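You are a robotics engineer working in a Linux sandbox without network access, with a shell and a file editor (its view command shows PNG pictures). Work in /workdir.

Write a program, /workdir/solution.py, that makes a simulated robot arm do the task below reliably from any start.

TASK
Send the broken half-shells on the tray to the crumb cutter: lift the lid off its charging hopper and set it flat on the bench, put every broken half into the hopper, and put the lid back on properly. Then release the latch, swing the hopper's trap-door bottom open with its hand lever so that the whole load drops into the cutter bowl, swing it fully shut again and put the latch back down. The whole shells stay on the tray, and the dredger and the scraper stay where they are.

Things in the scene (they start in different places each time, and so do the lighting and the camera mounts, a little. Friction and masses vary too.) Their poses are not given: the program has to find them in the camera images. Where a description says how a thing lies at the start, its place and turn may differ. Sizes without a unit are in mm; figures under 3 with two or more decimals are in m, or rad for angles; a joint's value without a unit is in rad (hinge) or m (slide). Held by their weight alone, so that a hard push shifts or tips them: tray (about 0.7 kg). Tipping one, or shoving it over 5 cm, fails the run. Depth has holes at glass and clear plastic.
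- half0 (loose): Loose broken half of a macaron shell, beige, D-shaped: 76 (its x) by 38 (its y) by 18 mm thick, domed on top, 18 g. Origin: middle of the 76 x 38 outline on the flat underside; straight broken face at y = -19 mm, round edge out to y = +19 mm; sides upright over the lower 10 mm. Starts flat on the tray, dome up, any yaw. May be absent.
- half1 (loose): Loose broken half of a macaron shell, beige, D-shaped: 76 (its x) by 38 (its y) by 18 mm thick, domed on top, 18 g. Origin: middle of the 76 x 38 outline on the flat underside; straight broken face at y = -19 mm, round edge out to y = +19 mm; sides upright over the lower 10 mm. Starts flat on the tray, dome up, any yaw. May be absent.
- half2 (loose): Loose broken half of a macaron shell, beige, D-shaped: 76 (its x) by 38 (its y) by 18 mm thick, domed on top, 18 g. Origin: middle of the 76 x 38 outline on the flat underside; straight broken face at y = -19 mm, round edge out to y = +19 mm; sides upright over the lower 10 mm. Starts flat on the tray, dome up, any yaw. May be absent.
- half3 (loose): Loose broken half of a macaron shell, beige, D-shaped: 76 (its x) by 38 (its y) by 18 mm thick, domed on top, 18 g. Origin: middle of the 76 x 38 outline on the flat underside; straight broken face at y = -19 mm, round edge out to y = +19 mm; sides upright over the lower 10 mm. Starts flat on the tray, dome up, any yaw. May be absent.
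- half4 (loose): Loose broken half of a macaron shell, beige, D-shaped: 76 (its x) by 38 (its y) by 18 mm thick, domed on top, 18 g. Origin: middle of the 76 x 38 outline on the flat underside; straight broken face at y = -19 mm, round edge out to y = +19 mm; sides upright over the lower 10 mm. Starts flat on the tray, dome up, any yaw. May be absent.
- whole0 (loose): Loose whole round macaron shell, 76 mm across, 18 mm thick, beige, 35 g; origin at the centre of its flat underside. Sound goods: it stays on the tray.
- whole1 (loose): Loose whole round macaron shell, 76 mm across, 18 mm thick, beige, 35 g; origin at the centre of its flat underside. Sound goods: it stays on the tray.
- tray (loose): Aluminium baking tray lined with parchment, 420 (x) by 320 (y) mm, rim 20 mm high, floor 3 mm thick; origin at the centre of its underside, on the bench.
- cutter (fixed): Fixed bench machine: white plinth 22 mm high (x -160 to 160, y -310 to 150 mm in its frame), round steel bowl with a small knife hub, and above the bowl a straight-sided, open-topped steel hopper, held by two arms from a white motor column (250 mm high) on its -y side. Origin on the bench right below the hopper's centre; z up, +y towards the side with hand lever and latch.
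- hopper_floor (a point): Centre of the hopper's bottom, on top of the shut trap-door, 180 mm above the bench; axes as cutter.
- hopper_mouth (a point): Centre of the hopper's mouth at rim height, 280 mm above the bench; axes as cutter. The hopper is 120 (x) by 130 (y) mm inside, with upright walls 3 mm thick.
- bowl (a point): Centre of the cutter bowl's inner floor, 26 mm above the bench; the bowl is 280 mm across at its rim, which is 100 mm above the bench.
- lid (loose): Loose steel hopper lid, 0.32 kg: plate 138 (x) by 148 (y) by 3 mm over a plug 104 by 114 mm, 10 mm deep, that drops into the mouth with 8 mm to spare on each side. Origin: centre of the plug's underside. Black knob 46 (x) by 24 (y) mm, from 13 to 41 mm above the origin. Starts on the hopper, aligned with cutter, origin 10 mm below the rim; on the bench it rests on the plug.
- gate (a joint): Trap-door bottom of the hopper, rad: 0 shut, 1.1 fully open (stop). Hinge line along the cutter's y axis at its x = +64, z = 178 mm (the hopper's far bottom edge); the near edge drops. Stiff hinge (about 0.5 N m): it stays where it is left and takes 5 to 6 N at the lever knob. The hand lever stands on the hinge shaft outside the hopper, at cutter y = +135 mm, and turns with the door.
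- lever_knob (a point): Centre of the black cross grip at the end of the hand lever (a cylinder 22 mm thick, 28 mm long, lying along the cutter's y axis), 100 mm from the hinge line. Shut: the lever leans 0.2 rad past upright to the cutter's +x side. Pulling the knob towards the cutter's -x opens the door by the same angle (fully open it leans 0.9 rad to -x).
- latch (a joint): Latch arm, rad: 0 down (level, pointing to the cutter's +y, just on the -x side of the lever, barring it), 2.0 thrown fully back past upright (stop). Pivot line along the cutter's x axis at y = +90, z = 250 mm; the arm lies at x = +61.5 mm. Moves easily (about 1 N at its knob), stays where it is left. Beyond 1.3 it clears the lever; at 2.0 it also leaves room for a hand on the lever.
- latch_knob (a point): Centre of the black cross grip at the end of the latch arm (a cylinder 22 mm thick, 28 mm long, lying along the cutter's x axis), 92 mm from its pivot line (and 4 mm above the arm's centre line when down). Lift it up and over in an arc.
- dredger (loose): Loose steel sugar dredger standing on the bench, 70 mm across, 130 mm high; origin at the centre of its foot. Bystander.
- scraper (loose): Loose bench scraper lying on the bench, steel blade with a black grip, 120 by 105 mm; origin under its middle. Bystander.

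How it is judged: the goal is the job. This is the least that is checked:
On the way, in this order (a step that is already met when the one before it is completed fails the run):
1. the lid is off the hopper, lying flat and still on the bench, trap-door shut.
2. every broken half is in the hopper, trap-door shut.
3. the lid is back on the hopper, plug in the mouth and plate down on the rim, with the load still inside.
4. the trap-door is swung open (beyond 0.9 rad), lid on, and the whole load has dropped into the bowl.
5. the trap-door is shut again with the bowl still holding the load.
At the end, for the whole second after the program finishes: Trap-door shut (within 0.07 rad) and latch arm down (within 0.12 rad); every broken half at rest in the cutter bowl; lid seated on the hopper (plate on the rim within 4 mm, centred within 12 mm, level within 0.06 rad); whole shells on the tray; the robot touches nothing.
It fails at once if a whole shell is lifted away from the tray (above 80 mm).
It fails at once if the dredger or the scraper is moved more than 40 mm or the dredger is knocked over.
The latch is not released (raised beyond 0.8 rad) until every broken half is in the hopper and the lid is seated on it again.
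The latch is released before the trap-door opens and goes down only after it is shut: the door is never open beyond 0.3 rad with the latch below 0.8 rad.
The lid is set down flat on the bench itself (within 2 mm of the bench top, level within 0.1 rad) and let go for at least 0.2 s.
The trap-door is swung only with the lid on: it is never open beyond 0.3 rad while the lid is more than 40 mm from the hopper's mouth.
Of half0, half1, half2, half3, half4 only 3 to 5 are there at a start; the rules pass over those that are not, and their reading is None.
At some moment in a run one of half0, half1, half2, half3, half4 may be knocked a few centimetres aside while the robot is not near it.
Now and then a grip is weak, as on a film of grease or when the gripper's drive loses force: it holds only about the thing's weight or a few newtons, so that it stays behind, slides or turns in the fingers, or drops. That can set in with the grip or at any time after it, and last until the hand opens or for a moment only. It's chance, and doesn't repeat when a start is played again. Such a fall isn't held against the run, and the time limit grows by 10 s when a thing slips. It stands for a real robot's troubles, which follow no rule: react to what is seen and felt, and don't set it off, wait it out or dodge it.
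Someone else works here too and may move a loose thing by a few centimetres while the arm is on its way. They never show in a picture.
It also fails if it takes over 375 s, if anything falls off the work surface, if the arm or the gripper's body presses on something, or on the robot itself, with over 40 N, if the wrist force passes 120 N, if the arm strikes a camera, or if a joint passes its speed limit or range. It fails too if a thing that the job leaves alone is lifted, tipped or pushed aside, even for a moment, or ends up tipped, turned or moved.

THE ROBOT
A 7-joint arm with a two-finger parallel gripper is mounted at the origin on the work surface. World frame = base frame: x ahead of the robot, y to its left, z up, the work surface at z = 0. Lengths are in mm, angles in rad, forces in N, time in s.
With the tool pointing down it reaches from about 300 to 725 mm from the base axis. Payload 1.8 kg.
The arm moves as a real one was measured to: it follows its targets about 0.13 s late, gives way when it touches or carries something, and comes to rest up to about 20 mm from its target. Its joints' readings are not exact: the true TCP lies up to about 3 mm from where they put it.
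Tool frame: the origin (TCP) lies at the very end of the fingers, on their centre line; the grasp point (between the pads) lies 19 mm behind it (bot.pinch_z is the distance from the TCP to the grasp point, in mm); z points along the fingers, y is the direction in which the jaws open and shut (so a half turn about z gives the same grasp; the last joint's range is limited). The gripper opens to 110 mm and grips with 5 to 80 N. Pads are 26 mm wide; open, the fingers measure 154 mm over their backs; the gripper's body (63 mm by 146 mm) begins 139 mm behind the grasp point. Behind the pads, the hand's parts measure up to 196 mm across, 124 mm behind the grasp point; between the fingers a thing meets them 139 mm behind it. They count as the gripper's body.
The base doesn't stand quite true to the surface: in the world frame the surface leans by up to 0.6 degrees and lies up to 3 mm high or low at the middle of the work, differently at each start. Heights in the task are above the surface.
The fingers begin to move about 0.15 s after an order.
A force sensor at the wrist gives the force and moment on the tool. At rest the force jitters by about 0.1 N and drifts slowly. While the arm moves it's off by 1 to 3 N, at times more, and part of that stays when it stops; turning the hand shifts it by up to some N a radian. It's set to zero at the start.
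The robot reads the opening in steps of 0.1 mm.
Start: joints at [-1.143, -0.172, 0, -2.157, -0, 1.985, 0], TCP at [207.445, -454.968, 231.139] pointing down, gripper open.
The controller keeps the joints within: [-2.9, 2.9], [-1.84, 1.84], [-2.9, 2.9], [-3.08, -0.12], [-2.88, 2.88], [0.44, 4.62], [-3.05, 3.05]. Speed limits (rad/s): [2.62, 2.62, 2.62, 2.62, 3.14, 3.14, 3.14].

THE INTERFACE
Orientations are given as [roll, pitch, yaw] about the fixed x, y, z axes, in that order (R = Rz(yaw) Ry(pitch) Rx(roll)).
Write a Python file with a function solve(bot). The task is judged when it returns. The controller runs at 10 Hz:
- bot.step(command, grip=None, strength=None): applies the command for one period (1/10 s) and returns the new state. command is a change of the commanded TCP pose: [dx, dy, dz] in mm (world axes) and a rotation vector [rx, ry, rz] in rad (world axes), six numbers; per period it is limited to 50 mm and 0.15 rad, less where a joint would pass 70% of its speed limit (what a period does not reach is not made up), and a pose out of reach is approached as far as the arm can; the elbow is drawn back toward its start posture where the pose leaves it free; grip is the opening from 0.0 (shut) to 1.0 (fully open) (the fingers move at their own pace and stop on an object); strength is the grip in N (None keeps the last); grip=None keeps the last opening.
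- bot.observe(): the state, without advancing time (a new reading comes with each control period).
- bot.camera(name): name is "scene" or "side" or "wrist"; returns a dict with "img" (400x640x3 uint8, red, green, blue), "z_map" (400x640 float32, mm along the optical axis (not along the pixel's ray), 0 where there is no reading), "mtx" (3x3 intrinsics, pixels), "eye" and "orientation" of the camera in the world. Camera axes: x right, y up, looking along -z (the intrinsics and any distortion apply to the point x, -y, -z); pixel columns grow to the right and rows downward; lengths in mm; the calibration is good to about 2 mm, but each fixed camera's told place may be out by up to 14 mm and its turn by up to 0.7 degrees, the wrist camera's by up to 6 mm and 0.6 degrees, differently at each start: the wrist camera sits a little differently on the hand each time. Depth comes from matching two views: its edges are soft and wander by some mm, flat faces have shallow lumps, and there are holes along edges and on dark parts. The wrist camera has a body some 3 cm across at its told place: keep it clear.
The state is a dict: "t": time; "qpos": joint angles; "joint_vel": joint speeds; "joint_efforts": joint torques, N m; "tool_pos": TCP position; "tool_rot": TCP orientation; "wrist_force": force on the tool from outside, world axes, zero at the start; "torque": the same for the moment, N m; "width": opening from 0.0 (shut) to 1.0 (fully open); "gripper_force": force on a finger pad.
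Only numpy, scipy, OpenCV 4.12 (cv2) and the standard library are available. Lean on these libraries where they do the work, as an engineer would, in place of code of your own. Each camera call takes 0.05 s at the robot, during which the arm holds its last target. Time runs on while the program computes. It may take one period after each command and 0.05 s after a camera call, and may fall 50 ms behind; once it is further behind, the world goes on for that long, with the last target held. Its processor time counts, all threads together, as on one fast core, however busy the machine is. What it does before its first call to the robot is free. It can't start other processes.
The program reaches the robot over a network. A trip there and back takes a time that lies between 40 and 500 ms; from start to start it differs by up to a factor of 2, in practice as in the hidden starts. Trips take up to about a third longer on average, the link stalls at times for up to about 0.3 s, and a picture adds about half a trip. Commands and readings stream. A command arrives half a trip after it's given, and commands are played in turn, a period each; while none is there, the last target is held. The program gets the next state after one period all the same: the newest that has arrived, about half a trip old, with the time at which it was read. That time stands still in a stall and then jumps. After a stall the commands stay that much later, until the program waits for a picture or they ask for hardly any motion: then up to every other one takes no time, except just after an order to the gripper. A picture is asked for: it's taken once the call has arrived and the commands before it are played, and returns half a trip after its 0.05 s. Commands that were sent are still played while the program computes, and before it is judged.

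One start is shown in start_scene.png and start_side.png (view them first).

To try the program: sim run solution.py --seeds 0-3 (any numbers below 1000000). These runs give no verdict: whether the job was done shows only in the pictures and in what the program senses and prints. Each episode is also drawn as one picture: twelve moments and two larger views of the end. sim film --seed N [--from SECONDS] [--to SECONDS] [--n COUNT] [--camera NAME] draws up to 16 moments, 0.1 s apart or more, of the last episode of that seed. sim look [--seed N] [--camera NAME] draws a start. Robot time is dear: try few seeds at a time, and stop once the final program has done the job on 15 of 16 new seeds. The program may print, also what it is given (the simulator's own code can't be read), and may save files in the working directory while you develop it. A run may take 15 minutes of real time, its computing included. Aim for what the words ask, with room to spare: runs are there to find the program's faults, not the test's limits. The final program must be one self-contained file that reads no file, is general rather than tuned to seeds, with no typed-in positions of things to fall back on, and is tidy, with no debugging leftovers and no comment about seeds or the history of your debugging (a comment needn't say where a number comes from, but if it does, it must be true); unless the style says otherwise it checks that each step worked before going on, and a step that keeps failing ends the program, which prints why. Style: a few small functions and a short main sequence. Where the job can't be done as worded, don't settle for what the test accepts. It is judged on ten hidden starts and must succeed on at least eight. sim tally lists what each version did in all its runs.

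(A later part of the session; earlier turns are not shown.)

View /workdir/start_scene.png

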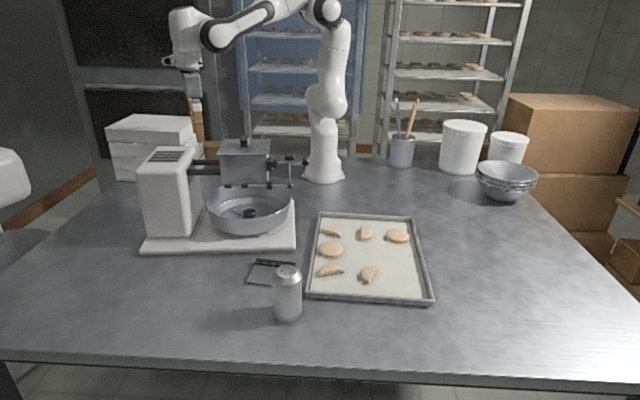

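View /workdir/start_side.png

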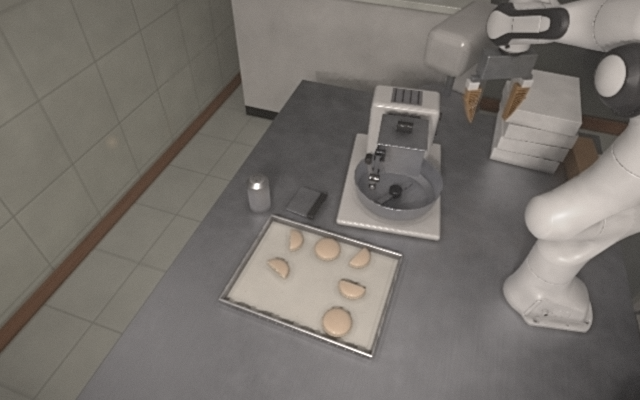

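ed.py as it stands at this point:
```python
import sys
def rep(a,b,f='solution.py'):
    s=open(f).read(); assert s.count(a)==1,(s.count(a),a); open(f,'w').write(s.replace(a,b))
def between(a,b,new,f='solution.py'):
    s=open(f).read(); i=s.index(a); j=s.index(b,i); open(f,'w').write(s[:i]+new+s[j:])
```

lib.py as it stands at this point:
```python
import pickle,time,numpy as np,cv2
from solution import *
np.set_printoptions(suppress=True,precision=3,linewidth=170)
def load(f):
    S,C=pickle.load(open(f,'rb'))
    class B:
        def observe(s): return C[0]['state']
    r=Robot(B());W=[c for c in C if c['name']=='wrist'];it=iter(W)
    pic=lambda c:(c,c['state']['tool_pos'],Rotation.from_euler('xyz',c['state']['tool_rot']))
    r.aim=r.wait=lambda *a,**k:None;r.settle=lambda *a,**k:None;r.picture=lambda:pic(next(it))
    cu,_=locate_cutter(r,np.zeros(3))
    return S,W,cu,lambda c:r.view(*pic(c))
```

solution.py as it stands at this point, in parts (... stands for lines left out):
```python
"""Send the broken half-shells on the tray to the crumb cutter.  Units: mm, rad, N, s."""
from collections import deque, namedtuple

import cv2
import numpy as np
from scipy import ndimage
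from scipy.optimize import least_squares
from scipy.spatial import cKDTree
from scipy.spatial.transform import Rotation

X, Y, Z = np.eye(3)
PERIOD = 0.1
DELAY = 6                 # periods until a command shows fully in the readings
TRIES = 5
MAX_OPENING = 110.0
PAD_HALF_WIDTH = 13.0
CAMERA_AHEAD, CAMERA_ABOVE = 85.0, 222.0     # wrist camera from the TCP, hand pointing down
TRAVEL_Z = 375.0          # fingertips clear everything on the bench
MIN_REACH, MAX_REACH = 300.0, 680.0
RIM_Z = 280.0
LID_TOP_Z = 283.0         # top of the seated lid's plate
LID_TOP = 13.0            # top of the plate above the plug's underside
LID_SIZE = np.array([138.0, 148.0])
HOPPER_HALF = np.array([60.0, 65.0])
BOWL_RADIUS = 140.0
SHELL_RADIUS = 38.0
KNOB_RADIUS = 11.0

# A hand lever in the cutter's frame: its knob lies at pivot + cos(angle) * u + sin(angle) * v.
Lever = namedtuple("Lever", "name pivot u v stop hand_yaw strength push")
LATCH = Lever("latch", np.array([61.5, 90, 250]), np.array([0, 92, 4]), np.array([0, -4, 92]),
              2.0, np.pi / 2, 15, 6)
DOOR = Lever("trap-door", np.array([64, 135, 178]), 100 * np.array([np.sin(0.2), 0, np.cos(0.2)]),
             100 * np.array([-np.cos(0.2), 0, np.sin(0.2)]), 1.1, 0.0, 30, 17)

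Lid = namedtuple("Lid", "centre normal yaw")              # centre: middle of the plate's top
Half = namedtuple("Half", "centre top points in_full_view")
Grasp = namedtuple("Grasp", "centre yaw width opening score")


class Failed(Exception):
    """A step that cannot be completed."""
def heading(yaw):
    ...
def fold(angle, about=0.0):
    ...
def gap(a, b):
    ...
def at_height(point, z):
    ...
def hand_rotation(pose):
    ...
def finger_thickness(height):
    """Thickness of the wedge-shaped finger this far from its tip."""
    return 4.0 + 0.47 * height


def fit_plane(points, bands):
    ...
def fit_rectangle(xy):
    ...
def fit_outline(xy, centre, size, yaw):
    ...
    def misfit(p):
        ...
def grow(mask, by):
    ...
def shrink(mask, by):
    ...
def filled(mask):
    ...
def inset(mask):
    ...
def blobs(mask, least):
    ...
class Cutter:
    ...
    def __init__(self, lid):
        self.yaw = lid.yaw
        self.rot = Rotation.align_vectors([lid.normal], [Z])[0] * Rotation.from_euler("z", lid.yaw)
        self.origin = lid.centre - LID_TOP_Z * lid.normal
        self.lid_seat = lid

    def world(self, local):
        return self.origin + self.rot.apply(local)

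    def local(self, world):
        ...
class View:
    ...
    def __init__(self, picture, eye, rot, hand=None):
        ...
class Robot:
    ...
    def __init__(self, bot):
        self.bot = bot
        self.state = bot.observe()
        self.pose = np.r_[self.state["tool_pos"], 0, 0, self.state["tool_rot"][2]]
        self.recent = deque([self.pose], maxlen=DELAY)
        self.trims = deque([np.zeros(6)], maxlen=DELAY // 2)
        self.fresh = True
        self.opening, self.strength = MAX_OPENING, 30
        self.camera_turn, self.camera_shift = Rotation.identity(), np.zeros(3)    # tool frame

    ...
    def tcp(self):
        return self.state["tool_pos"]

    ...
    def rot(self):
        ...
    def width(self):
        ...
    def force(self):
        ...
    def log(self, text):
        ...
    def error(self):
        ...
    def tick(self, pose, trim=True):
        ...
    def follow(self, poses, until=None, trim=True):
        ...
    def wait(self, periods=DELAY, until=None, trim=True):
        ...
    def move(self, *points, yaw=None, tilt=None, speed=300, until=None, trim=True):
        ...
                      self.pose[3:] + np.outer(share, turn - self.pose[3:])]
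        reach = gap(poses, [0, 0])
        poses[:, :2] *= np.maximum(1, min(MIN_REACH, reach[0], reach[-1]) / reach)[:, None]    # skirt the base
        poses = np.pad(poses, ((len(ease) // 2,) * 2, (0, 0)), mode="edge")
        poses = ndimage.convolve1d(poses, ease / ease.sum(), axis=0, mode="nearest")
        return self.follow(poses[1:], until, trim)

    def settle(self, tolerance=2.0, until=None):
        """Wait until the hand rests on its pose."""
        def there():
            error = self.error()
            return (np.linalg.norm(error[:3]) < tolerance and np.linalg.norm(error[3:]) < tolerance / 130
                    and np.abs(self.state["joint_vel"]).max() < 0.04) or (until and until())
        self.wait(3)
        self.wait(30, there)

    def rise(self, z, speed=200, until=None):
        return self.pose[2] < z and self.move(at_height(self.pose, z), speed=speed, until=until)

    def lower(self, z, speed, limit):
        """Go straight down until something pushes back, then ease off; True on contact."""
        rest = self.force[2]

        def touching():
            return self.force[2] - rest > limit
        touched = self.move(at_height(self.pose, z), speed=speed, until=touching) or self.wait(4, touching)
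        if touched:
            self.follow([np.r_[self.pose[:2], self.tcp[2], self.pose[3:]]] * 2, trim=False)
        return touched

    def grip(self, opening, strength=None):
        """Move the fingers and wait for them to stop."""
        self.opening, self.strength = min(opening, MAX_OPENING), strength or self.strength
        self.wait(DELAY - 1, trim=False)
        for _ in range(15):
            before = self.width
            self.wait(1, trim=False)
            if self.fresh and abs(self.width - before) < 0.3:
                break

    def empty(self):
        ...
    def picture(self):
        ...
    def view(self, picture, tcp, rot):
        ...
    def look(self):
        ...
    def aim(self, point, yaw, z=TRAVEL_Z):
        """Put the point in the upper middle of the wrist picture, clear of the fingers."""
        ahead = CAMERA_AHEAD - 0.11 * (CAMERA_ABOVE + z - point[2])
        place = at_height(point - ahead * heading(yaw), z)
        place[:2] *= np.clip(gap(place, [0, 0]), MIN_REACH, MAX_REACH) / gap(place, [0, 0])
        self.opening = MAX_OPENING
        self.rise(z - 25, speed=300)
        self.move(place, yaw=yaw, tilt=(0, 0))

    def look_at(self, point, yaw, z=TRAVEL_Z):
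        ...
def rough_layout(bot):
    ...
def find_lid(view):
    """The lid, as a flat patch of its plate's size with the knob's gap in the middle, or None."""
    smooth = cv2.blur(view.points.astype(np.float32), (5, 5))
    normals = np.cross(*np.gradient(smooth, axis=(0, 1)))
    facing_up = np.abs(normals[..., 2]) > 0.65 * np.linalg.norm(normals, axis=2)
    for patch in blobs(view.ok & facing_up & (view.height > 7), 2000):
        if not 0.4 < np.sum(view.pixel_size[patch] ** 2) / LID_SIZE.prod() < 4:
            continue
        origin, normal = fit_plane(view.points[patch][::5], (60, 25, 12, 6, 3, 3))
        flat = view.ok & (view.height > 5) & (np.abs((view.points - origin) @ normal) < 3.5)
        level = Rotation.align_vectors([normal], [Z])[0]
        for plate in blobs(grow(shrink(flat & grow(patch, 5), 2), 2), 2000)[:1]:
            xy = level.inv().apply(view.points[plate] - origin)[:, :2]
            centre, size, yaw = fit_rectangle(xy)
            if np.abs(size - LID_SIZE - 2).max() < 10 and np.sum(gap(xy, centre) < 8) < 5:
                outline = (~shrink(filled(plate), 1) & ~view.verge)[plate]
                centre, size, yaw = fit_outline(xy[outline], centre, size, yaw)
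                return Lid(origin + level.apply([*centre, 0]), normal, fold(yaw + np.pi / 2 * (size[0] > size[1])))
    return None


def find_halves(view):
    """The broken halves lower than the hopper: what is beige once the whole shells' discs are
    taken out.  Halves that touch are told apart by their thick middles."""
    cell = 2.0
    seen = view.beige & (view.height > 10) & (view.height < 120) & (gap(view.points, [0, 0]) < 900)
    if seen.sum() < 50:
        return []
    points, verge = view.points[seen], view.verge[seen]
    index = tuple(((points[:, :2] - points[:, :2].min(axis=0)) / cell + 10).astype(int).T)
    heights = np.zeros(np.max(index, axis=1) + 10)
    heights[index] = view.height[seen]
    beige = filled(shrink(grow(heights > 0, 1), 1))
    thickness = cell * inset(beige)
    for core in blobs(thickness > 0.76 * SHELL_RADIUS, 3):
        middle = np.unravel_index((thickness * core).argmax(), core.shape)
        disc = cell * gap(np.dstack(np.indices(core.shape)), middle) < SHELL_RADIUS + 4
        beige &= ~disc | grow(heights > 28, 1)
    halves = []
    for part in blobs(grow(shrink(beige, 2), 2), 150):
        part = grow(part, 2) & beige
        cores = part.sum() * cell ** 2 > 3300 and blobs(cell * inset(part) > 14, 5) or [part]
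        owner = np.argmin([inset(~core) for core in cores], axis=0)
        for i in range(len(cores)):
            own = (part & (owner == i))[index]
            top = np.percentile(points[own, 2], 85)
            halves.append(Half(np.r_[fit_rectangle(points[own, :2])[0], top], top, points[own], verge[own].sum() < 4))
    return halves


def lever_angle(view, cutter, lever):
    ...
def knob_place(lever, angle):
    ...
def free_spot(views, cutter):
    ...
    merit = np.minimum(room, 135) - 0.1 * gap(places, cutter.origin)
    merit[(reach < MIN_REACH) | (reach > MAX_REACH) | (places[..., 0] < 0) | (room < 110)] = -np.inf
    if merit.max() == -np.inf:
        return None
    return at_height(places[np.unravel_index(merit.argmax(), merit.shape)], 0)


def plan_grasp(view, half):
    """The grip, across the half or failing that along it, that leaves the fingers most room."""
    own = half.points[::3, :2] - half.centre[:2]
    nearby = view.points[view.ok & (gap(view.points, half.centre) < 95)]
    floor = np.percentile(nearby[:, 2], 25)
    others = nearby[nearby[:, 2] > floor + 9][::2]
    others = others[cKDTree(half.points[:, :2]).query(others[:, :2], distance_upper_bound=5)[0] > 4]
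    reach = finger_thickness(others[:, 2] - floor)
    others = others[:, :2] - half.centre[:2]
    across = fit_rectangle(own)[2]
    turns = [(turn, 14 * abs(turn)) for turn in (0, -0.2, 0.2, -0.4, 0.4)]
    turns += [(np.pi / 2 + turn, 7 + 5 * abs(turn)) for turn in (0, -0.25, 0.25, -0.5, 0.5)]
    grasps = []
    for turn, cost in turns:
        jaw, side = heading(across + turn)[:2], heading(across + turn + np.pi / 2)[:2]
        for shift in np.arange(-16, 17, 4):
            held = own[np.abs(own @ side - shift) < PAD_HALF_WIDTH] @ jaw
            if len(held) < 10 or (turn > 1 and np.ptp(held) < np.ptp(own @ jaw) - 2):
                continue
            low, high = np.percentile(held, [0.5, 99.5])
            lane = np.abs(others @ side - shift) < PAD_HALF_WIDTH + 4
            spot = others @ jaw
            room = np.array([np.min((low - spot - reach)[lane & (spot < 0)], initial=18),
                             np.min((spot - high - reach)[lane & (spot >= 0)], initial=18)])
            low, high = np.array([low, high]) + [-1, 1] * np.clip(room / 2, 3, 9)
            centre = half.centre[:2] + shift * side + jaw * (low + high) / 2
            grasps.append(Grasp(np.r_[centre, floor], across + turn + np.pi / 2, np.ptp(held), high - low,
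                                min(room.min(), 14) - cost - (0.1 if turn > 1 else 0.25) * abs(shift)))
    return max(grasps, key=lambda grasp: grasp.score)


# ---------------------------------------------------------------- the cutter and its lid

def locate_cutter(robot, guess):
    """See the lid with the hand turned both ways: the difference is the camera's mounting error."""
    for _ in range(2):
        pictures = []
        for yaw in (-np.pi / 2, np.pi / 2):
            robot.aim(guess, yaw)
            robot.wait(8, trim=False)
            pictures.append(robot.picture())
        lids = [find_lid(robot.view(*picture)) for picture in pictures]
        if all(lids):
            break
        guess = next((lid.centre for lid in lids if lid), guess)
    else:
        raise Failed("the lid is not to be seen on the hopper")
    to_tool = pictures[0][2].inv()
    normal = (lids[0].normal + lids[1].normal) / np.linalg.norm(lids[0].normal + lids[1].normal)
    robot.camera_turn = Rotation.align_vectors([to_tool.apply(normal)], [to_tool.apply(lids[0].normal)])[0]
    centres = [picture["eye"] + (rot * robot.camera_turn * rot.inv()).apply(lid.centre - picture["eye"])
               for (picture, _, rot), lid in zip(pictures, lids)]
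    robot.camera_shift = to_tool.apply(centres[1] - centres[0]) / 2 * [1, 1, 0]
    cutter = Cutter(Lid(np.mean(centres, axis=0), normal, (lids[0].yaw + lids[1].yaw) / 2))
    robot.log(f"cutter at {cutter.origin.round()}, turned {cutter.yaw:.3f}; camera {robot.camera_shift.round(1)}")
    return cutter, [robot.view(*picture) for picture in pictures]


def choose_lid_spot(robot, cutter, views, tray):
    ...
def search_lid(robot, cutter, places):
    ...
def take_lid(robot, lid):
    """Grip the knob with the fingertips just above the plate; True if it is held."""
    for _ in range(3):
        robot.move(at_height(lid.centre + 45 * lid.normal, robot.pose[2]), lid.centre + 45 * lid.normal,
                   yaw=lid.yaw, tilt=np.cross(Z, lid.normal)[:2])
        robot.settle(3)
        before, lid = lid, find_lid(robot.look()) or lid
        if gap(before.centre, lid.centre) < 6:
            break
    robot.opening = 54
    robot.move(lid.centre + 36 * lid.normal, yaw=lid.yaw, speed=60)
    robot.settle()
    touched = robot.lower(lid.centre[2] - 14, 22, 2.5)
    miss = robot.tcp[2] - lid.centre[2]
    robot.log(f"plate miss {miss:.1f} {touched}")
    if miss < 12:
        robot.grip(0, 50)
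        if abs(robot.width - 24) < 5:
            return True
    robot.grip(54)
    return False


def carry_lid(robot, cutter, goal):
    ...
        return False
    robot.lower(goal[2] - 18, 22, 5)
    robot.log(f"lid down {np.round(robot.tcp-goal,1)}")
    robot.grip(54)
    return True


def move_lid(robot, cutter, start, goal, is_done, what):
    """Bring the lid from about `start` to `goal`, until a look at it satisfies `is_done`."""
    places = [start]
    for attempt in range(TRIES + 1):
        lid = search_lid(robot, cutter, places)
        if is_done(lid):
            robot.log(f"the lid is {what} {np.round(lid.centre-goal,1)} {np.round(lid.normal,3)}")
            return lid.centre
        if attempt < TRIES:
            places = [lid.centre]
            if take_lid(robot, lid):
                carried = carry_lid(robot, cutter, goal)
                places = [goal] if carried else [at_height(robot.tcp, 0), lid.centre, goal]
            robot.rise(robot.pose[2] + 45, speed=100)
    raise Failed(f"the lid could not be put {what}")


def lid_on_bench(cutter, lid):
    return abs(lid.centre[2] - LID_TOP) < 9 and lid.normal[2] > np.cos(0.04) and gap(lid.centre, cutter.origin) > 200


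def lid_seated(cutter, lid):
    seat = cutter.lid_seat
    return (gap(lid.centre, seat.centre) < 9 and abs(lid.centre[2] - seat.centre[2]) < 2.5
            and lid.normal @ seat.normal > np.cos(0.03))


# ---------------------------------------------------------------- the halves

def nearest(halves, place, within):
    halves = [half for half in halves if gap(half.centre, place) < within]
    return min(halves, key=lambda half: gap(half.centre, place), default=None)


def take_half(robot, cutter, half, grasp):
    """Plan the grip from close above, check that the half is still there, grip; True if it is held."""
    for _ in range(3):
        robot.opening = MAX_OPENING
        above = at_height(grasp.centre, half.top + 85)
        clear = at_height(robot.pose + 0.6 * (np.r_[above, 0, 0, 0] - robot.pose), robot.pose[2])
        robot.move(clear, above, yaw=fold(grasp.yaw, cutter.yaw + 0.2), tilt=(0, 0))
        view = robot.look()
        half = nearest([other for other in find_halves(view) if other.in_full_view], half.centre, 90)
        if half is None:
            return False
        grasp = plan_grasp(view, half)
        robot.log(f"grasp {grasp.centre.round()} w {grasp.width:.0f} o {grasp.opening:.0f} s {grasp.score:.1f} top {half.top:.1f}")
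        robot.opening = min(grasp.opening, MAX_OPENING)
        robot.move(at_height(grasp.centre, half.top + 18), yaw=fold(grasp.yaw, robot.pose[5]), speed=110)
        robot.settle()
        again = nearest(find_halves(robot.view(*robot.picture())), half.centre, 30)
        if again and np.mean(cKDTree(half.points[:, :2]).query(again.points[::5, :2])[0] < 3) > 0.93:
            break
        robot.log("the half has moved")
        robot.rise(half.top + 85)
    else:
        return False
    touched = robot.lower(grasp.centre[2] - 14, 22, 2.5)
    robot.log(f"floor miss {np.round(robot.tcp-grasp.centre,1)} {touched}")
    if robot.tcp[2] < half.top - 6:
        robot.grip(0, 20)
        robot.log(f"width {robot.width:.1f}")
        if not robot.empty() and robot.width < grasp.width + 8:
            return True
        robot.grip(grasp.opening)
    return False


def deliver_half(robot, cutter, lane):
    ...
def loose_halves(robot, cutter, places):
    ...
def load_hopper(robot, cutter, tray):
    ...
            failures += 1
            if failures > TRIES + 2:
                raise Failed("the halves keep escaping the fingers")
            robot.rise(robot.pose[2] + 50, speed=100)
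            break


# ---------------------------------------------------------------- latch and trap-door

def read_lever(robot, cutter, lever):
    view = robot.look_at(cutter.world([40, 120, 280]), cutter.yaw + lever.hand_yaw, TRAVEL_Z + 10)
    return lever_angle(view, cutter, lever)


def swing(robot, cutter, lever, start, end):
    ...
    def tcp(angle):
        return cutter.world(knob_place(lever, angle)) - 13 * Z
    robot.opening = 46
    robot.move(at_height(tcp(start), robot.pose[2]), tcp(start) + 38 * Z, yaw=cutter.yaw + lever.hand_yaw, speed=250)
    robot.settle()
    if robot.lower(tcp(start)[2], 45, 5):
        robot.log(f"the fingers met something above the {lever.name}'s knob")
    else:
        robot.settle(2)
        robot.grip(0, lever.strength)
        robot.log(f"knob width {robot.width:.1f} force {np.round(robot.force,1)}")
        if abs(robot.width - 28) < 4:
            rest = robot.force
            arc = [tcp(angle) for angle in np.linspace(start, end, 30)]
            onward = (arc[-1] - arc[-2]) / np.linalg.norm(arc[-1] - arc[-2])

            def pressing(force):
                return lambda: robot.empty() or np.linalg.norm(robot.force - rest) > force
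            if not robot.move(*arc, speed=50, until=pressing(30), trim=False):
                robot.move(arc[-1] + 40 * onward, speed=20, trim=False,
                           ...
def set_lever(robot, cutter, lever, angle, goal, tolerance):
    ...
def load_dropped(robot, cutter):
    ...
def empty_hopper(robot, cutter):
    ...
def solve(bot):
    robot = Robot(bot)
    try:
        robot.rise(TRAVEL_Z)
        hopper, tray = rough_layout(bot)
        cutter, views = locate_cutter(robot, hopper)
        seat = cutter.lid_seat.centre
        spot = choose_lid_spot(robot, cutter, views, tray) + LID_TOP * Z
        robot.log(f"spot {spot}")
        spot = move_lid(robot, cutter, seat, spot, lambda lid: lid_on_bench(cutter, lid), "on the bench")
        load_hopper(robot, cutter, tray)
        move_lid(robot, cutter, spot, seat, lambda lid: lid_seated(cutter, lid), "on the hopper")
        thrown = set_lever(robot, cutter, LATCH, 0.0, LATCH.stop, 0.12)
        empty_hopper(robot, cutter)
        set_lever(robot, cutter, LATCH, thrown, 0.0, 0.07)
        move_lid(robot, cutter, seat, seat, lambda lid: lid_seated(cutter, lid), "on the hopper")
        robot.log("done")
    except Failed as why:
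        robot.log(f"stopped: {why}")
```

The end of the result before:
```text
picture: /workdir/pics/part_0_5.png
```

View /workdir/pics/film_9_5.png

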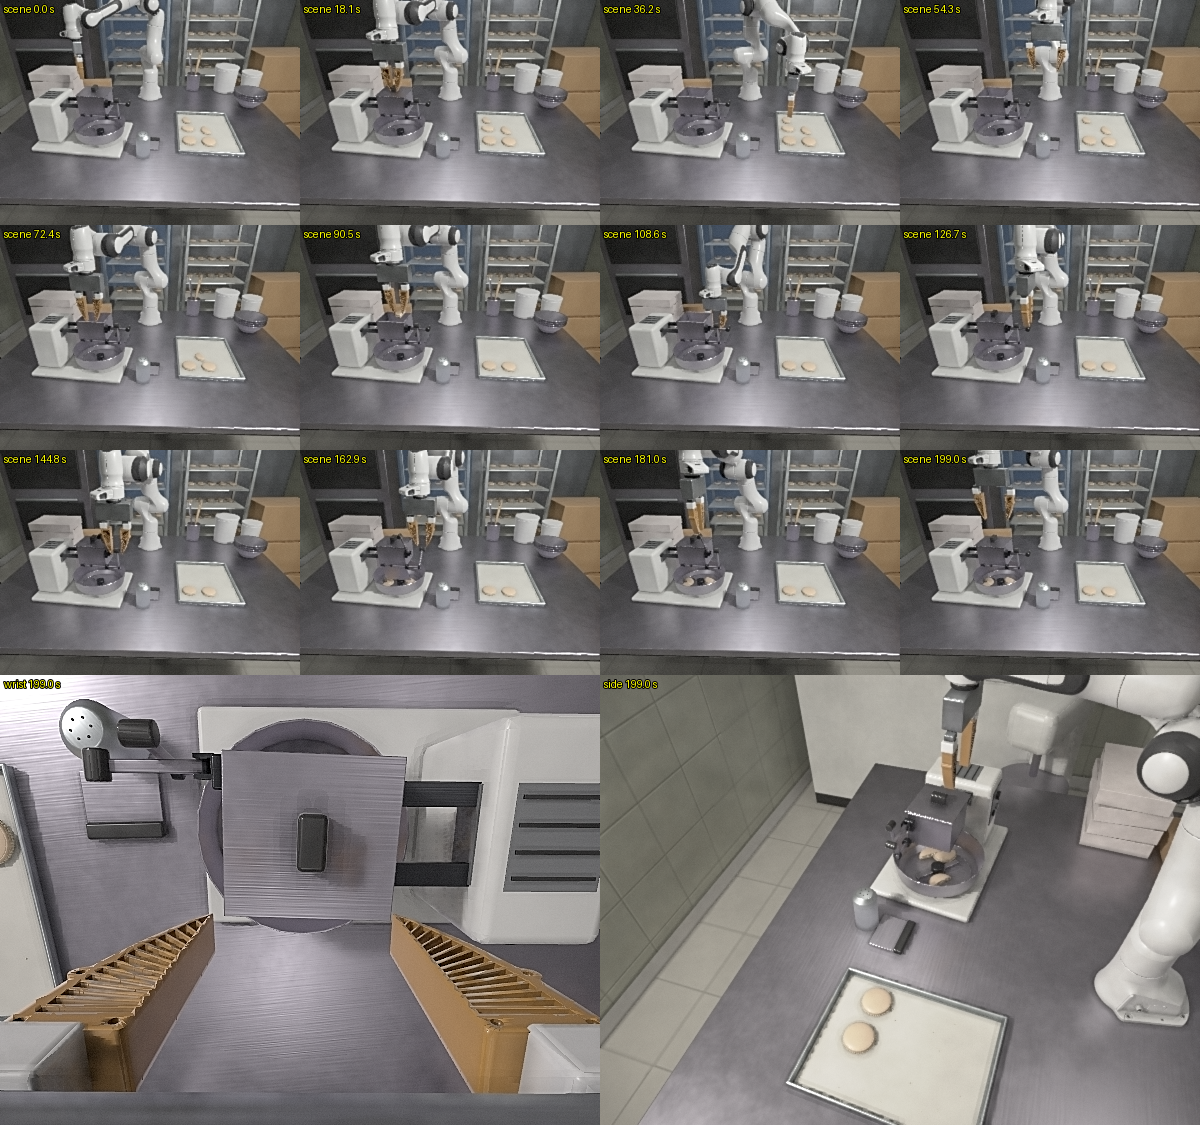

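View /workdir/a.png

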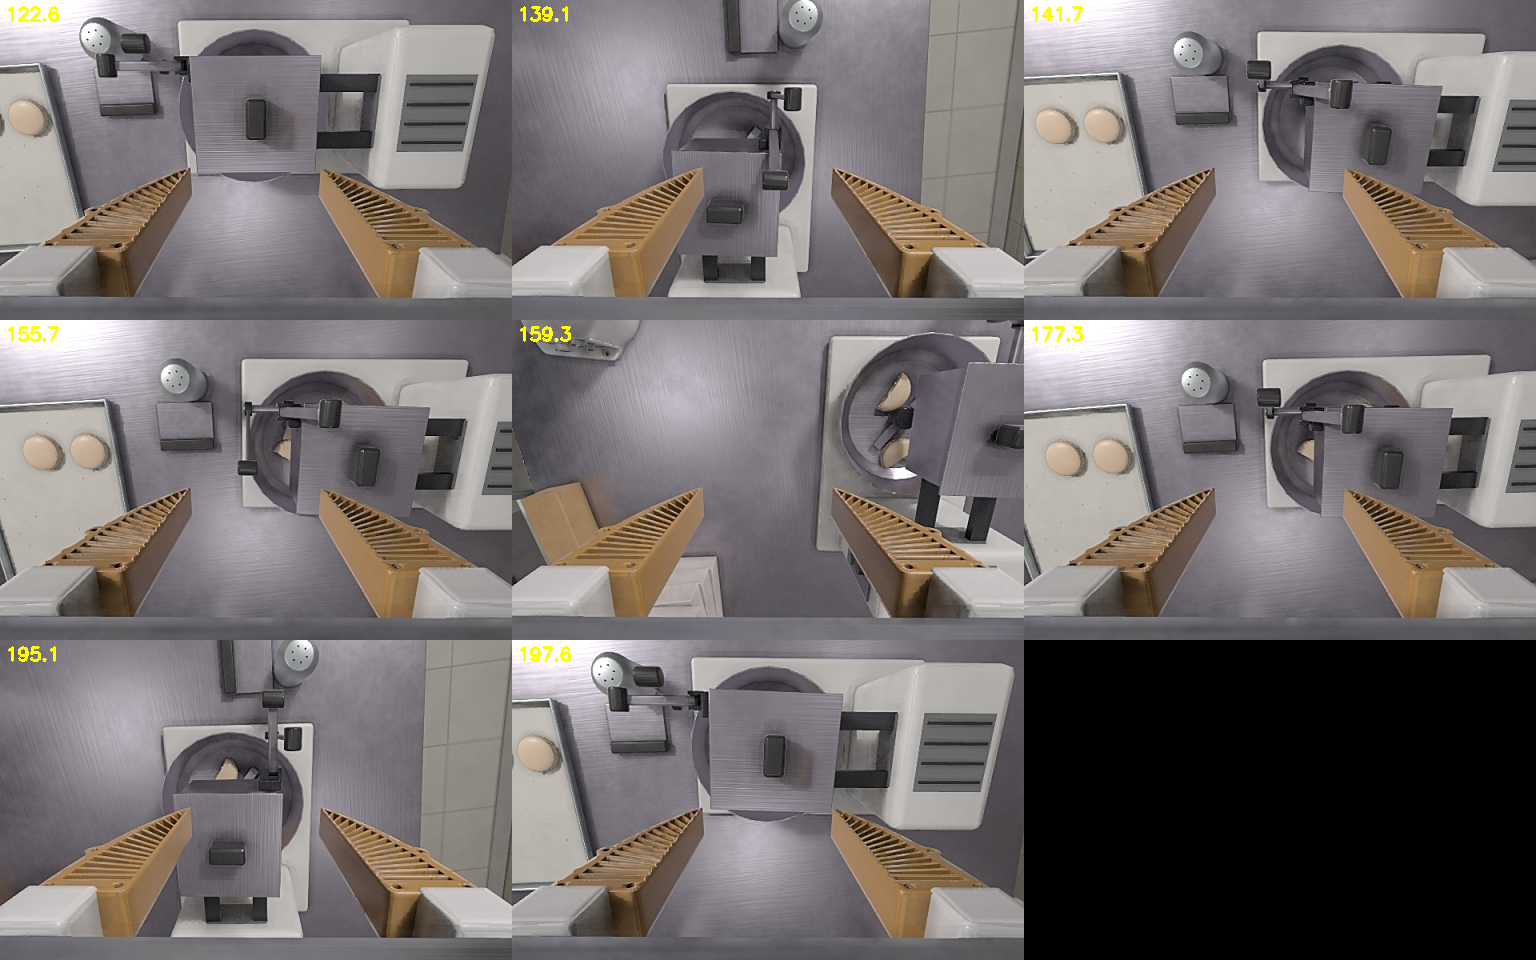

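```bash
cd /workdir; python3 - <<'E'
from ed import *
rep('''Lid = namedtuple("Lid", "centre normal yaw")              # centre: middle of the plate's top''','''Lid = namedtuple("Lid", "centre normal yaw on_bench")     # centre: middle of the plate's top''')
rep('''                return Lid(origin + level.apply([*centre, 0]), normal, fold(yaw + np.pi / 2 * (size[0] > size[1])))
''','''                low, middle, high = np.percentile(view.height[plate], [10, 50, 90])
                return Lid(origin + level.apply([*centre, 0]), normal, fold(yaw + np.pi / 2 * (size[0] > size[1])),
                           abs(middle - LID_TOP) < 2.5 and high - low < 4.5)
''')
rep("(lids[0].yaw + lids[1].yaw) / 2))","(lids[0].yaw + lids[1].yaw) / 2, False))")
between("def lid_on_bench","def lid_seated","")
rep("lambda lid: lid_on_bench(cutter, lid)","lambda lid: lid.on_bench")
rep("seat.centre) < 9 and","seat.centre) < 10.5 and")
# cutter outline
rep('''        self.lid_seat = lid
''','''        self.lid_seat = lid
        corners = np.array(OVERHANG)
        outline = np.linspace(corners, np.roll(corners, 1, axis=0), 12).reshape(-1, 2)
        self.overhang = self.world(np.c_[outline, np.full(len(outline), RIM_Z)])[:, :2]
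''')
rep("BOWL_RADIUS = 140.0\n","""# Plan outline of hopper, latch and hand lever: the parts that stand high enough to meet the hand's body.
OVERHANG = [(-69, -74), (-69, 74), (47, 74), (47, 193), (76, 193), (76, 149), (95, 149), (95, -74)]
BOWL_RADIUS = 140.0
""")
rep("TRAVEL_Z = 375.0          # fingertips clear everything on the bench","TRAVEL_Z = 375.0          # fingertip height for looking around\nCLEAR_Z = 325.0           # fingertips clear the open hopper and its levers")
# z datum
rep('''        return self.state["tool_pos"]
''','''        return self.state["tool_pos"] + self.datum * Z
''')
rep("        self.fresh = True\n","        self.fresh = True\n        self.datum = 0.0          # height as the wrist camera sees it, less height as the joints tell it\n")
rep('''    def grip(self''','''    def set_datum(self, z):
        """The fingertips touch a surface that the camera puts at height z: count heights that way."""
        shift = z - self.tcp[2]
        self.datum += shift
        self.pose = self.pose + np.r_[shift * Z, 0, 0, 0]

    def grip(self''')
between("    def settle(","    def rise(",'''    def settle(self, tolerance=2.0, until=None):
        """Wait until the hand stays on its pose."""
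        misses = deque([np.inf], maxlen=3)

        def there():
            error = self.error()
            misses.append(max(np.linalg.norm(error[:3]), 130 * np.linalg.norm(error[3:])))
            return max(misses) < tolerance or (until and until())
        self.wait(2)
        self.wait(30, there)

''')
rep("    return 4.0 + 0.47 * height","    return np.minimum(4.0 + 0.47 * height, 43.0)")
between("    touched = robot.lower(lid.centre[2] - 14","def move_lid",'''    touched = robot.lower(lid.centre[2] - 16, 22, 2.5)
    miss = robot.tcp[2] - lid.centre[2]
    robot.log(f"plate miss {miss:.1f} {touched}")
    if touched and abs(miss) < 10 and not robot.datum:
        robot.set_datum(lid.centre[2])
    if miss < 12:
        robot.grip(0, 50)
        if abs(robot.width - 24) < 5:
            return True
    robot.grip(54)
    return False


def carry_lid(robot, cutter, goal):
    """Carry the held lid to `goal` (top of its plate) and set it down; True unless it was lost."""
    z = cutter.lid_seat.centre[2] + 55
    lost = (robot.move(robot.pose[:3] + 40 * Z, speed=70, until=robot.empty)
            or robot.wait(3, robot.empty)
            or robot.move(at_height(robot.pose, z), at_height(goal, z), goal + 45 * Z, yaw=cutter.yaw,
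                          tilt=np.cross(Z, cutter.lid_seat.normal)[:2], speed=250, until=robot.empty))
    if not lost:
        robot.settle(until=robot.empty)
    if robot.empty():
        robot.log("the lid slipped from the fingers")
        return False
    robot.lower(goal[2] - 28, 25, 5)
    robot.log(f"lid down {np.round(robot.tcp-goal,1)}")
    robot.grip(54)
    return True


''')
rep('''            top = np.percentile(points[own, 2], 85)
            halves.append(Half(np.r_[fit_rectangle(points[own, :2])[0], top], top, points[own], verge[own].sum() < 4))
''','''            top = np.percentile(points[own, 2], 85)
            centre, size, _ = fit_rectangle(points[own, :2])
            if size[0] < 1.45 * SHELL_RADIUS:
                halves.append(Half(np.r_[centre, top], top, points[own], verge[own].sum() < 4))
''')
between("def plan_grasp","# ---------------------------------------------------------------- the cutter and",'''def hand_clearance(cutter, centre, yaw, opening):
    """Least distance, in plan, from the hand's body and its camera to the cutter's overhang."""
    ahead, aside = (np.array([heading(yaw)[:2], heading(yaw + np.pi / 2)[:2]]) @ (cutter.overhang - centre).T)
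    body = np.maximum(np.abs(ahead) - 34, np.abs(aside) - max(73, opening / 2 + 43))
    camera = np.maximum(np.abs(ahead - 60) - 42, np.abs(aside) - 22)
    return min(body.min(), camera.min())


def plan_grasp(view, cutter, half, liked_yaw):
    """The grip, across the half or failing that along it, that leaves fingers and hand most room."""
    own = half.points[::3, :2] - half.centre[:2]
    nearby = view.points[view.ok & (gap(view.points, half.centre) < 100)]
    floor = np.percentile(nearby[:, 2], 25)
    others = nearby[nearby[:, 2] > max(floor + 9, half.top - 14)][::2]
    others = others[cKDTree(half.points[:, :2]).query(others[:, :2], distance_upper_bound=5)[0] > 4]
    bulk = finger_thickness(others[:, 2] - floor)
    others = others[:, :2] - half.centre[:2]
    across = fit_rectangle(own)[2]
    bearing = np.arctan2(half.centre[1], half.centre[0])
    grasps = []
    for lengthwise, turn in product((False, True), (0, -0.22, 0.22, -0.44, 0.44)):
        angle = across + turn + lengthwise * np.pi / 2
        jaw, side = heading(angle)[:2], heading(angle + np.pi / 2)[:2]
        for shift in range(-16, 17, 4):
            held = own[np.abs(own @ side - shift) < PAD_HALF_WIDTH] @ jaw
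            if len(held) < 10 or (lengthwise and np.ptp(held) < np.ptp(own @ jaw) - 2):
                continue
            low, high = np.percentile(held, [0.5, 99.5])
            spot, in_way = others @ jaw, np.abs(others @ side - shift) < PAD_HALF_WIDTH + 4
            room = np.array([np.min((low - spot - bulk)[in_way & (spot < 0)], initial=18),
                             np.min((spot - high - bulk)[in_way & (spot >= 0)], initial=18)])
            low, high = np.array([low, high]) + [-1, 1] * np.clip(room / 2, 3, 9)
            centre = half.centre[:2] + shift * side + jaw * (low + high) / 2
            cost = 7 + 5 * abs(turn) + 0.1 * abs(shift) if lengthwise else 14 * abs(turn) + 0.25 * abs(shift)
            for yaw in fold(angle + np.pi / 2, bearing) + np.array([0, -np.pi, np.pi]):
                if abs(yaw - bearing) < 2.6:
                    least = min(room.min(), hand_clearance(cutter, centre, yaw, high - low) - 4, 14)
                    score = least + 2 * min(least, 0) - cost - abs(yaw - liked_yaw)
                    grasps.append(Grasp(np.r_[centre, floor], yaw, np.ptp(held), high - low, score))
    return max(grasps, key=lambda grasp: grasp.score)


''')
rep("from collections import deque, namedtuple\n","from collections import deque, namedtuple\nfrom itertools import product\n")
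between("def take_half","# ---------------------------------------------------------------- latch",'''def line_up(robot, cutter, half, grasp):
    """Plan the grip anew from close above and hover over it; returns the half and the grip once a
    last look shows that the half has stayed put, or None."""
    for _ in range(4):
        robot.opening = max(70, grasp.opening)
        above = at_height(grasp.centre - 15 * heading(grasp.yaw), half.top + 130)
        robot.rise(CLEAR_Z, speed=300)
        robot.move(at_height(above, robot.pose[2]), yaw=grasp.yaw, tilt=(0, 0), speed=350)
        robot.move(above)
        view = robot.look()
        half = nearest([other for other in find_halves(view) if other.in_full_view], half.centre, 70)
        if half is None:
            return None
        grasp = plan_grasp(view, cutter, half, robot.pose[5])
        robot.log(f"grasp {grasp.centre.round()} w {grasp.width:.0f} o {grasp.opening:.0f} s {grasp.score:.1f} top {half.top:.1f} hand {hand_clearance(cutter,grasp.centre[:2],grasp.yaw,grasp.opening):.0f}")
        if abs(grasp.yaw - robot.pose[5]) > 0.5 and gap(half.centre, cutter.overhang).min() < 130:
            continue
        robot.opening = grasp.opening
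        robot.move(at_height(grasp.centre, robot.pose[2]), yaw=grasp.yaw, speed=100)
        if robot.lower(half.top + 18, 120, 8):
            continue
        robot.settle()
        again = nearest(find_halves(robot.view(*robot.picture())), half.centre, 30)
        if again and np.mean(cKDTree(half.points[:, :2]).query(again.points[::5, :2])[0] < 3) > 0.93:
            return half, grasp
        robot.log("the half has moved")
    return None


def take_half(robot, cutter, half, grasp):
    """Feel for the surface on both sides of the half and grip it; True if it is held."""
    lined_up = line_up(robot, cutter, half, grasp)
    if not lined_up:
        return False
    half, grasp = lined_up
    touched = robot.lower(grasp.centre[2] - 12, 22, 2.5)
    robot.log(f"floor miss {np.round(robot.tcp-grasp.centre,1)} {touched}")
    if robot.tcp[2] < half.top - 9:
        robot.grip(0, 20)
        robot.log(f"width {robot.width:.1f}")
        if not robot.empty() and robot.width < grasp.width + 8:
            return True
        robot.grip(grasp.opening)
    return False


def deliver_half(robot, cutter, lane):
    """Carry the held half into the hopper and let it go there; True unless it was lost on the way."""
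    offset = np.clip(HOPPER_HALF[1] - robot.width / 2 - 27, 0, 20)
    mouth = cutter.world([0, lane * offset, RIM_Z])
    lost = (robot.move(robot.pose[:3] + 35 * Z, speed=100, until=robot.empty)
            or robot.rise(CLEAR_Z, speed=300, until=robot.empty)
            or robot.move(at_height(mouth, CLEAR_Z), mouth + 18 * Z, yaw=fold(cutter.yaw, robot.pose[5]),
                          until=robot.empty))
    if not lost:
        robot.settle(3.5, until=robot.empty)
    if robot.empty():
        robot.log("the half slipped from the fingers")
        return False
    robot.lower(mouth[2] - 23, 50, 4)
    if not robot.empty():
        robot.grip(robot.width + 9)
    robot.rise(CLEAR_Z + 25, speed=150)
    return True


def loose_halves(robot, cutter, places):
    """The halves seen outside the hopper from these places, each with a grip, easiest first."""
    found = []
    for place, yaw in places:
        view = robot.look_at(place, yaw)
        for half in find_halves(view):
            if gap(half.centre, cutter.origin) < BOWL_RADIUS - 15:
                raise Failed("a half fell into the bowl, under the hopper, where the hand cannot get it")
            if half.in_full_view and not nearest([other for other, _ in found], half.centre, 20):
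                found.append((half, plan_grasp(view, cutter, half, cutter.yaw)))
    return sorted(found, key=lambda pair: -pair[1].score)


def search_dropped(robot, cutter, drop):
    """Look for a dropped half where it was lost, then round the cutter; none if it fell into the hopper."""
    places = [(drop, 0), (drop, np.pi / 2), (cutter.world([0, 230, 0]), np.pi / 2),
              (cutter.world([-230, 0, 0]), np.pi / 2), (cutter.world([150, 0, 0]), 0)]
    for place, turn in places:
        found = loose_halves(robot, cutter, [(place, cutter.yaw + turn)])
        if found:
            return found
    if gap(drop, cutter.origin) > 220:
        raise Failed("a dropped half is nowhere to be seen")
    robot.log("the dropped half is nowhere outside the hopper, so it fell in")
    return []


def load_hopper(robot, cutter, tray):
    """Move halves to the hopper until the tray shows none and every one is accounted for."""
    over_tray = [(tray + ahead * heading(cutter.yaw), cutter.yaw) for ahead in (-90, 40)]
    found = loose_halves(robot, cutter, over_tray)
    expected, delivered, failures, drop = len(found), 0, 0, at_height(tray, 0)
    robot.log(f"{expected} halves on the tray")
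    if not found:
        raise Failed("no broken half is to be seen on the tray")
    while found:
        half, grasp = found.pop(0)
        held = take_half(robot, cutter, half, grasp)
        if held and deliver_half(robot, cutter, (-1) ** delivered * np.sign(np.cos(0))):
            delivered += 1
            robot.log(f"half {delivered} is in the hopper")
        else:
            failures += 1
            if failures > TRIES:
                raise Failed("the halves keep escaping the fingers")
            if held:
                drop = at_height(robot.tcp, 0)
            else:
                robot.log("the half was not gripped")
                found = []
            robot.rise(robot.pose[2] + 30, speed=100)
        if not found:
            found = loose_halves(robot, cutter, over_tray)
        if not found and delivered < expected:
            found = search_dropped(robot, cutter, drop)


''')
rep(" * np.sign(np.cos(0))","")
rep('''        self.opening = MAX_OPENING
        self.rise(z - 25, speed=300)
        self.move(place, yaw=yaw, tilt=(0, 0))''','''        self.rise(z - 25, speed=300)
        self.opening = MAX_OPENING
        self.move(place, yaw=yaw, tilt=(0, 0), speed=350)''')
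rep("        return self.pose[2] < z and self.move","        return self.pose[2] < z - 1 and self.move")
rep("stop hand_yaw strength push","stop hand_yaw strength push") 
rep('''            if not robot.move(*arc, speed=50, until=pressing(30), trim=False):
''','''            if not robot.move(*arc, speed=50, until=pressing(30), trim=False) and (lever is DOOR or end < start):
''')
rep("LATCH.stop, 0.12)","LATCH.stop, 0.13)")
rep("abs(miss) < 10","abs(miss) < 10")
E
cat > t4.py <<'E'
from lib import *
import glob
for f in sorted(glob.glob('d/r_*.pkl')):
    if '8840' in f: continue
    S,W,cu,V=load(f)
    for c in W[2:12]:
        v=V(c);l=find_lid(v)
        if l and l.centre[2]<100:
            m=v.ok&(gap(v.points,l.centre)<65)&(gap(v.points,l.centre)>32);print('  ',l.on_bench,np.percentile(v.height[m],[10,50,90]))
        hs=[h for h in find_halves(v) if h.in_full_view]
        if hs and c['state']['tool_pos'][2]>300:
            t=time.time();g=[plan_grasp(v,cu,h,cu.yaw) for h in hs];print('   ',[(cu.local(h.centre)[:2].round(),round(x.score,1)) for h,x in zip(hs,g)],round((time.time()-t)/len(hs),3))
E
OMP_NUM_THREADS=1 python3 t4.py
```

```bash
cd /workdir; for s in $(seq 10 39); do sim look --seed $s --camera side; done | awk '{print $2}' > looks.txt; python3 -c "
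import cv2,numpy as np
I=[]
for s,f in enumerate(open('looks.txt').read().split(),10):
    im=cv2.resize(cv2.imread(f)[40:,170:520],None,fx=.8,fy=.8);cv2.putText(im,str(s),(5,20),0,.7,(0,255,255),2);I.append(im)
cv2.imwrite('a.png',np.vstack([np.hstack(I[k:k+6]) for k in range(0,30,6)]))"
```

View /workdir/a.png

```text
   1.6 s  cutter at [ 574. -260.   -7.], turned -0.108; camera [-5.8 -2.8 -0. ]
    [(array([-244.,  472.]), np.float64(6.6)), (array([-140.,  480.]), np.float64(11.5))] 0.02
    [(array([-140.,  479.]), np.float64(12.4))] 0.022
   True [12.144 12.956 13.819]
    [(array([-243.,  469.]), np.float64(4.1))] 0.019
   True [11.721 12.577 13.663]
    [(array([-144.,  483.]), np.float64(12.5)), (array([-142.,  579.]), np.float64(13.5)), (array([-246.,  470.]), np.float64(13.6))] 0.02
   1.6 s  cutter at [ 383. -293.    2.], turned 0.144; camera [ 0.4  2.5 -0. ]
    [(array([ 87., 455.]), np.float64(12.8))] 0.019
    [(array([ 84., 454.]), np.float64(12.5))] 0.02
   True [12.185 13.062 13.854]
    [(array([-649.,  -69.]), np.float64(5.4))] 0.019
    [(array([ 85., 455.]), np.float64(13.8)), (array([272., 511.]), np.float64(1.8)), (array([194., 447.]), np.float64(12.8)), (array([ 90., 672.]), np.float64(12.5))] 0.017
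   1.6 s  cutter at [ 464. -204.    1.], turned 0.101; camera [-3.1 -2.1 -0. ]
    [(array([ -0., 406.]), np.float64(9.7))] 0.019
    [(array([204., 370.]), np.float64(9.1)), (array([  1., 406.]), np.float64(13.7))] 0.018
   True [12.19  13.123 13.955]
    [(array([  2., 412.]), np.float64(13.7)), (array([203., 378.]), np.float64(13.1)), (array([ 28., 523.]), np.float64(13.3)), (array([127., 502.]), np.float64(13.1))] 0.018
   1.6 s  cutter at [ 451. -382.   -4.], turned 0.035; camera [ 3.3 -1.8 -0. ]
   True [12.172 13.057 13.871]
    [(array([210., 617.]), np.float64(13.8)), (array([ 91., 525.]), np.float64(12.5)), (array([-12., 538.]), np.float64(13.1)), (array([ 13., 738.]), np.float64(13.3)), (array([  7., 641.]), np.float64(13.2))] 0.019
   1.6 s  cutter at [ 421. -390.   -3.], turned 0.088; camera [-1.9 -2.3 -0. ]
   True [12.324 13.278 14.108]
    [(array([275., 391.]), np.float64(12.7)), (array([ 73., 510.]), np.float64(13.6))] 0.018
    [(array([289., 494.]), np.float64(13.1))] 0.019
   1.6 s  cutter at [ 442. -322.    9.], turned -0.191; camera [-1.7 -3.5 -0. ]
   True [12.001 12.793 13.701]
   True [12.599 13.017 13.429]
   True [12.216 13.046 13.854]
   True [12.574 13.014 13.44 ]
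   True [12.102 12.899 13.693]
   True [12.591 13.018 13.443]
   True [12.062 12.92  13.762]
   True [12.599 13.016 13.423]
```

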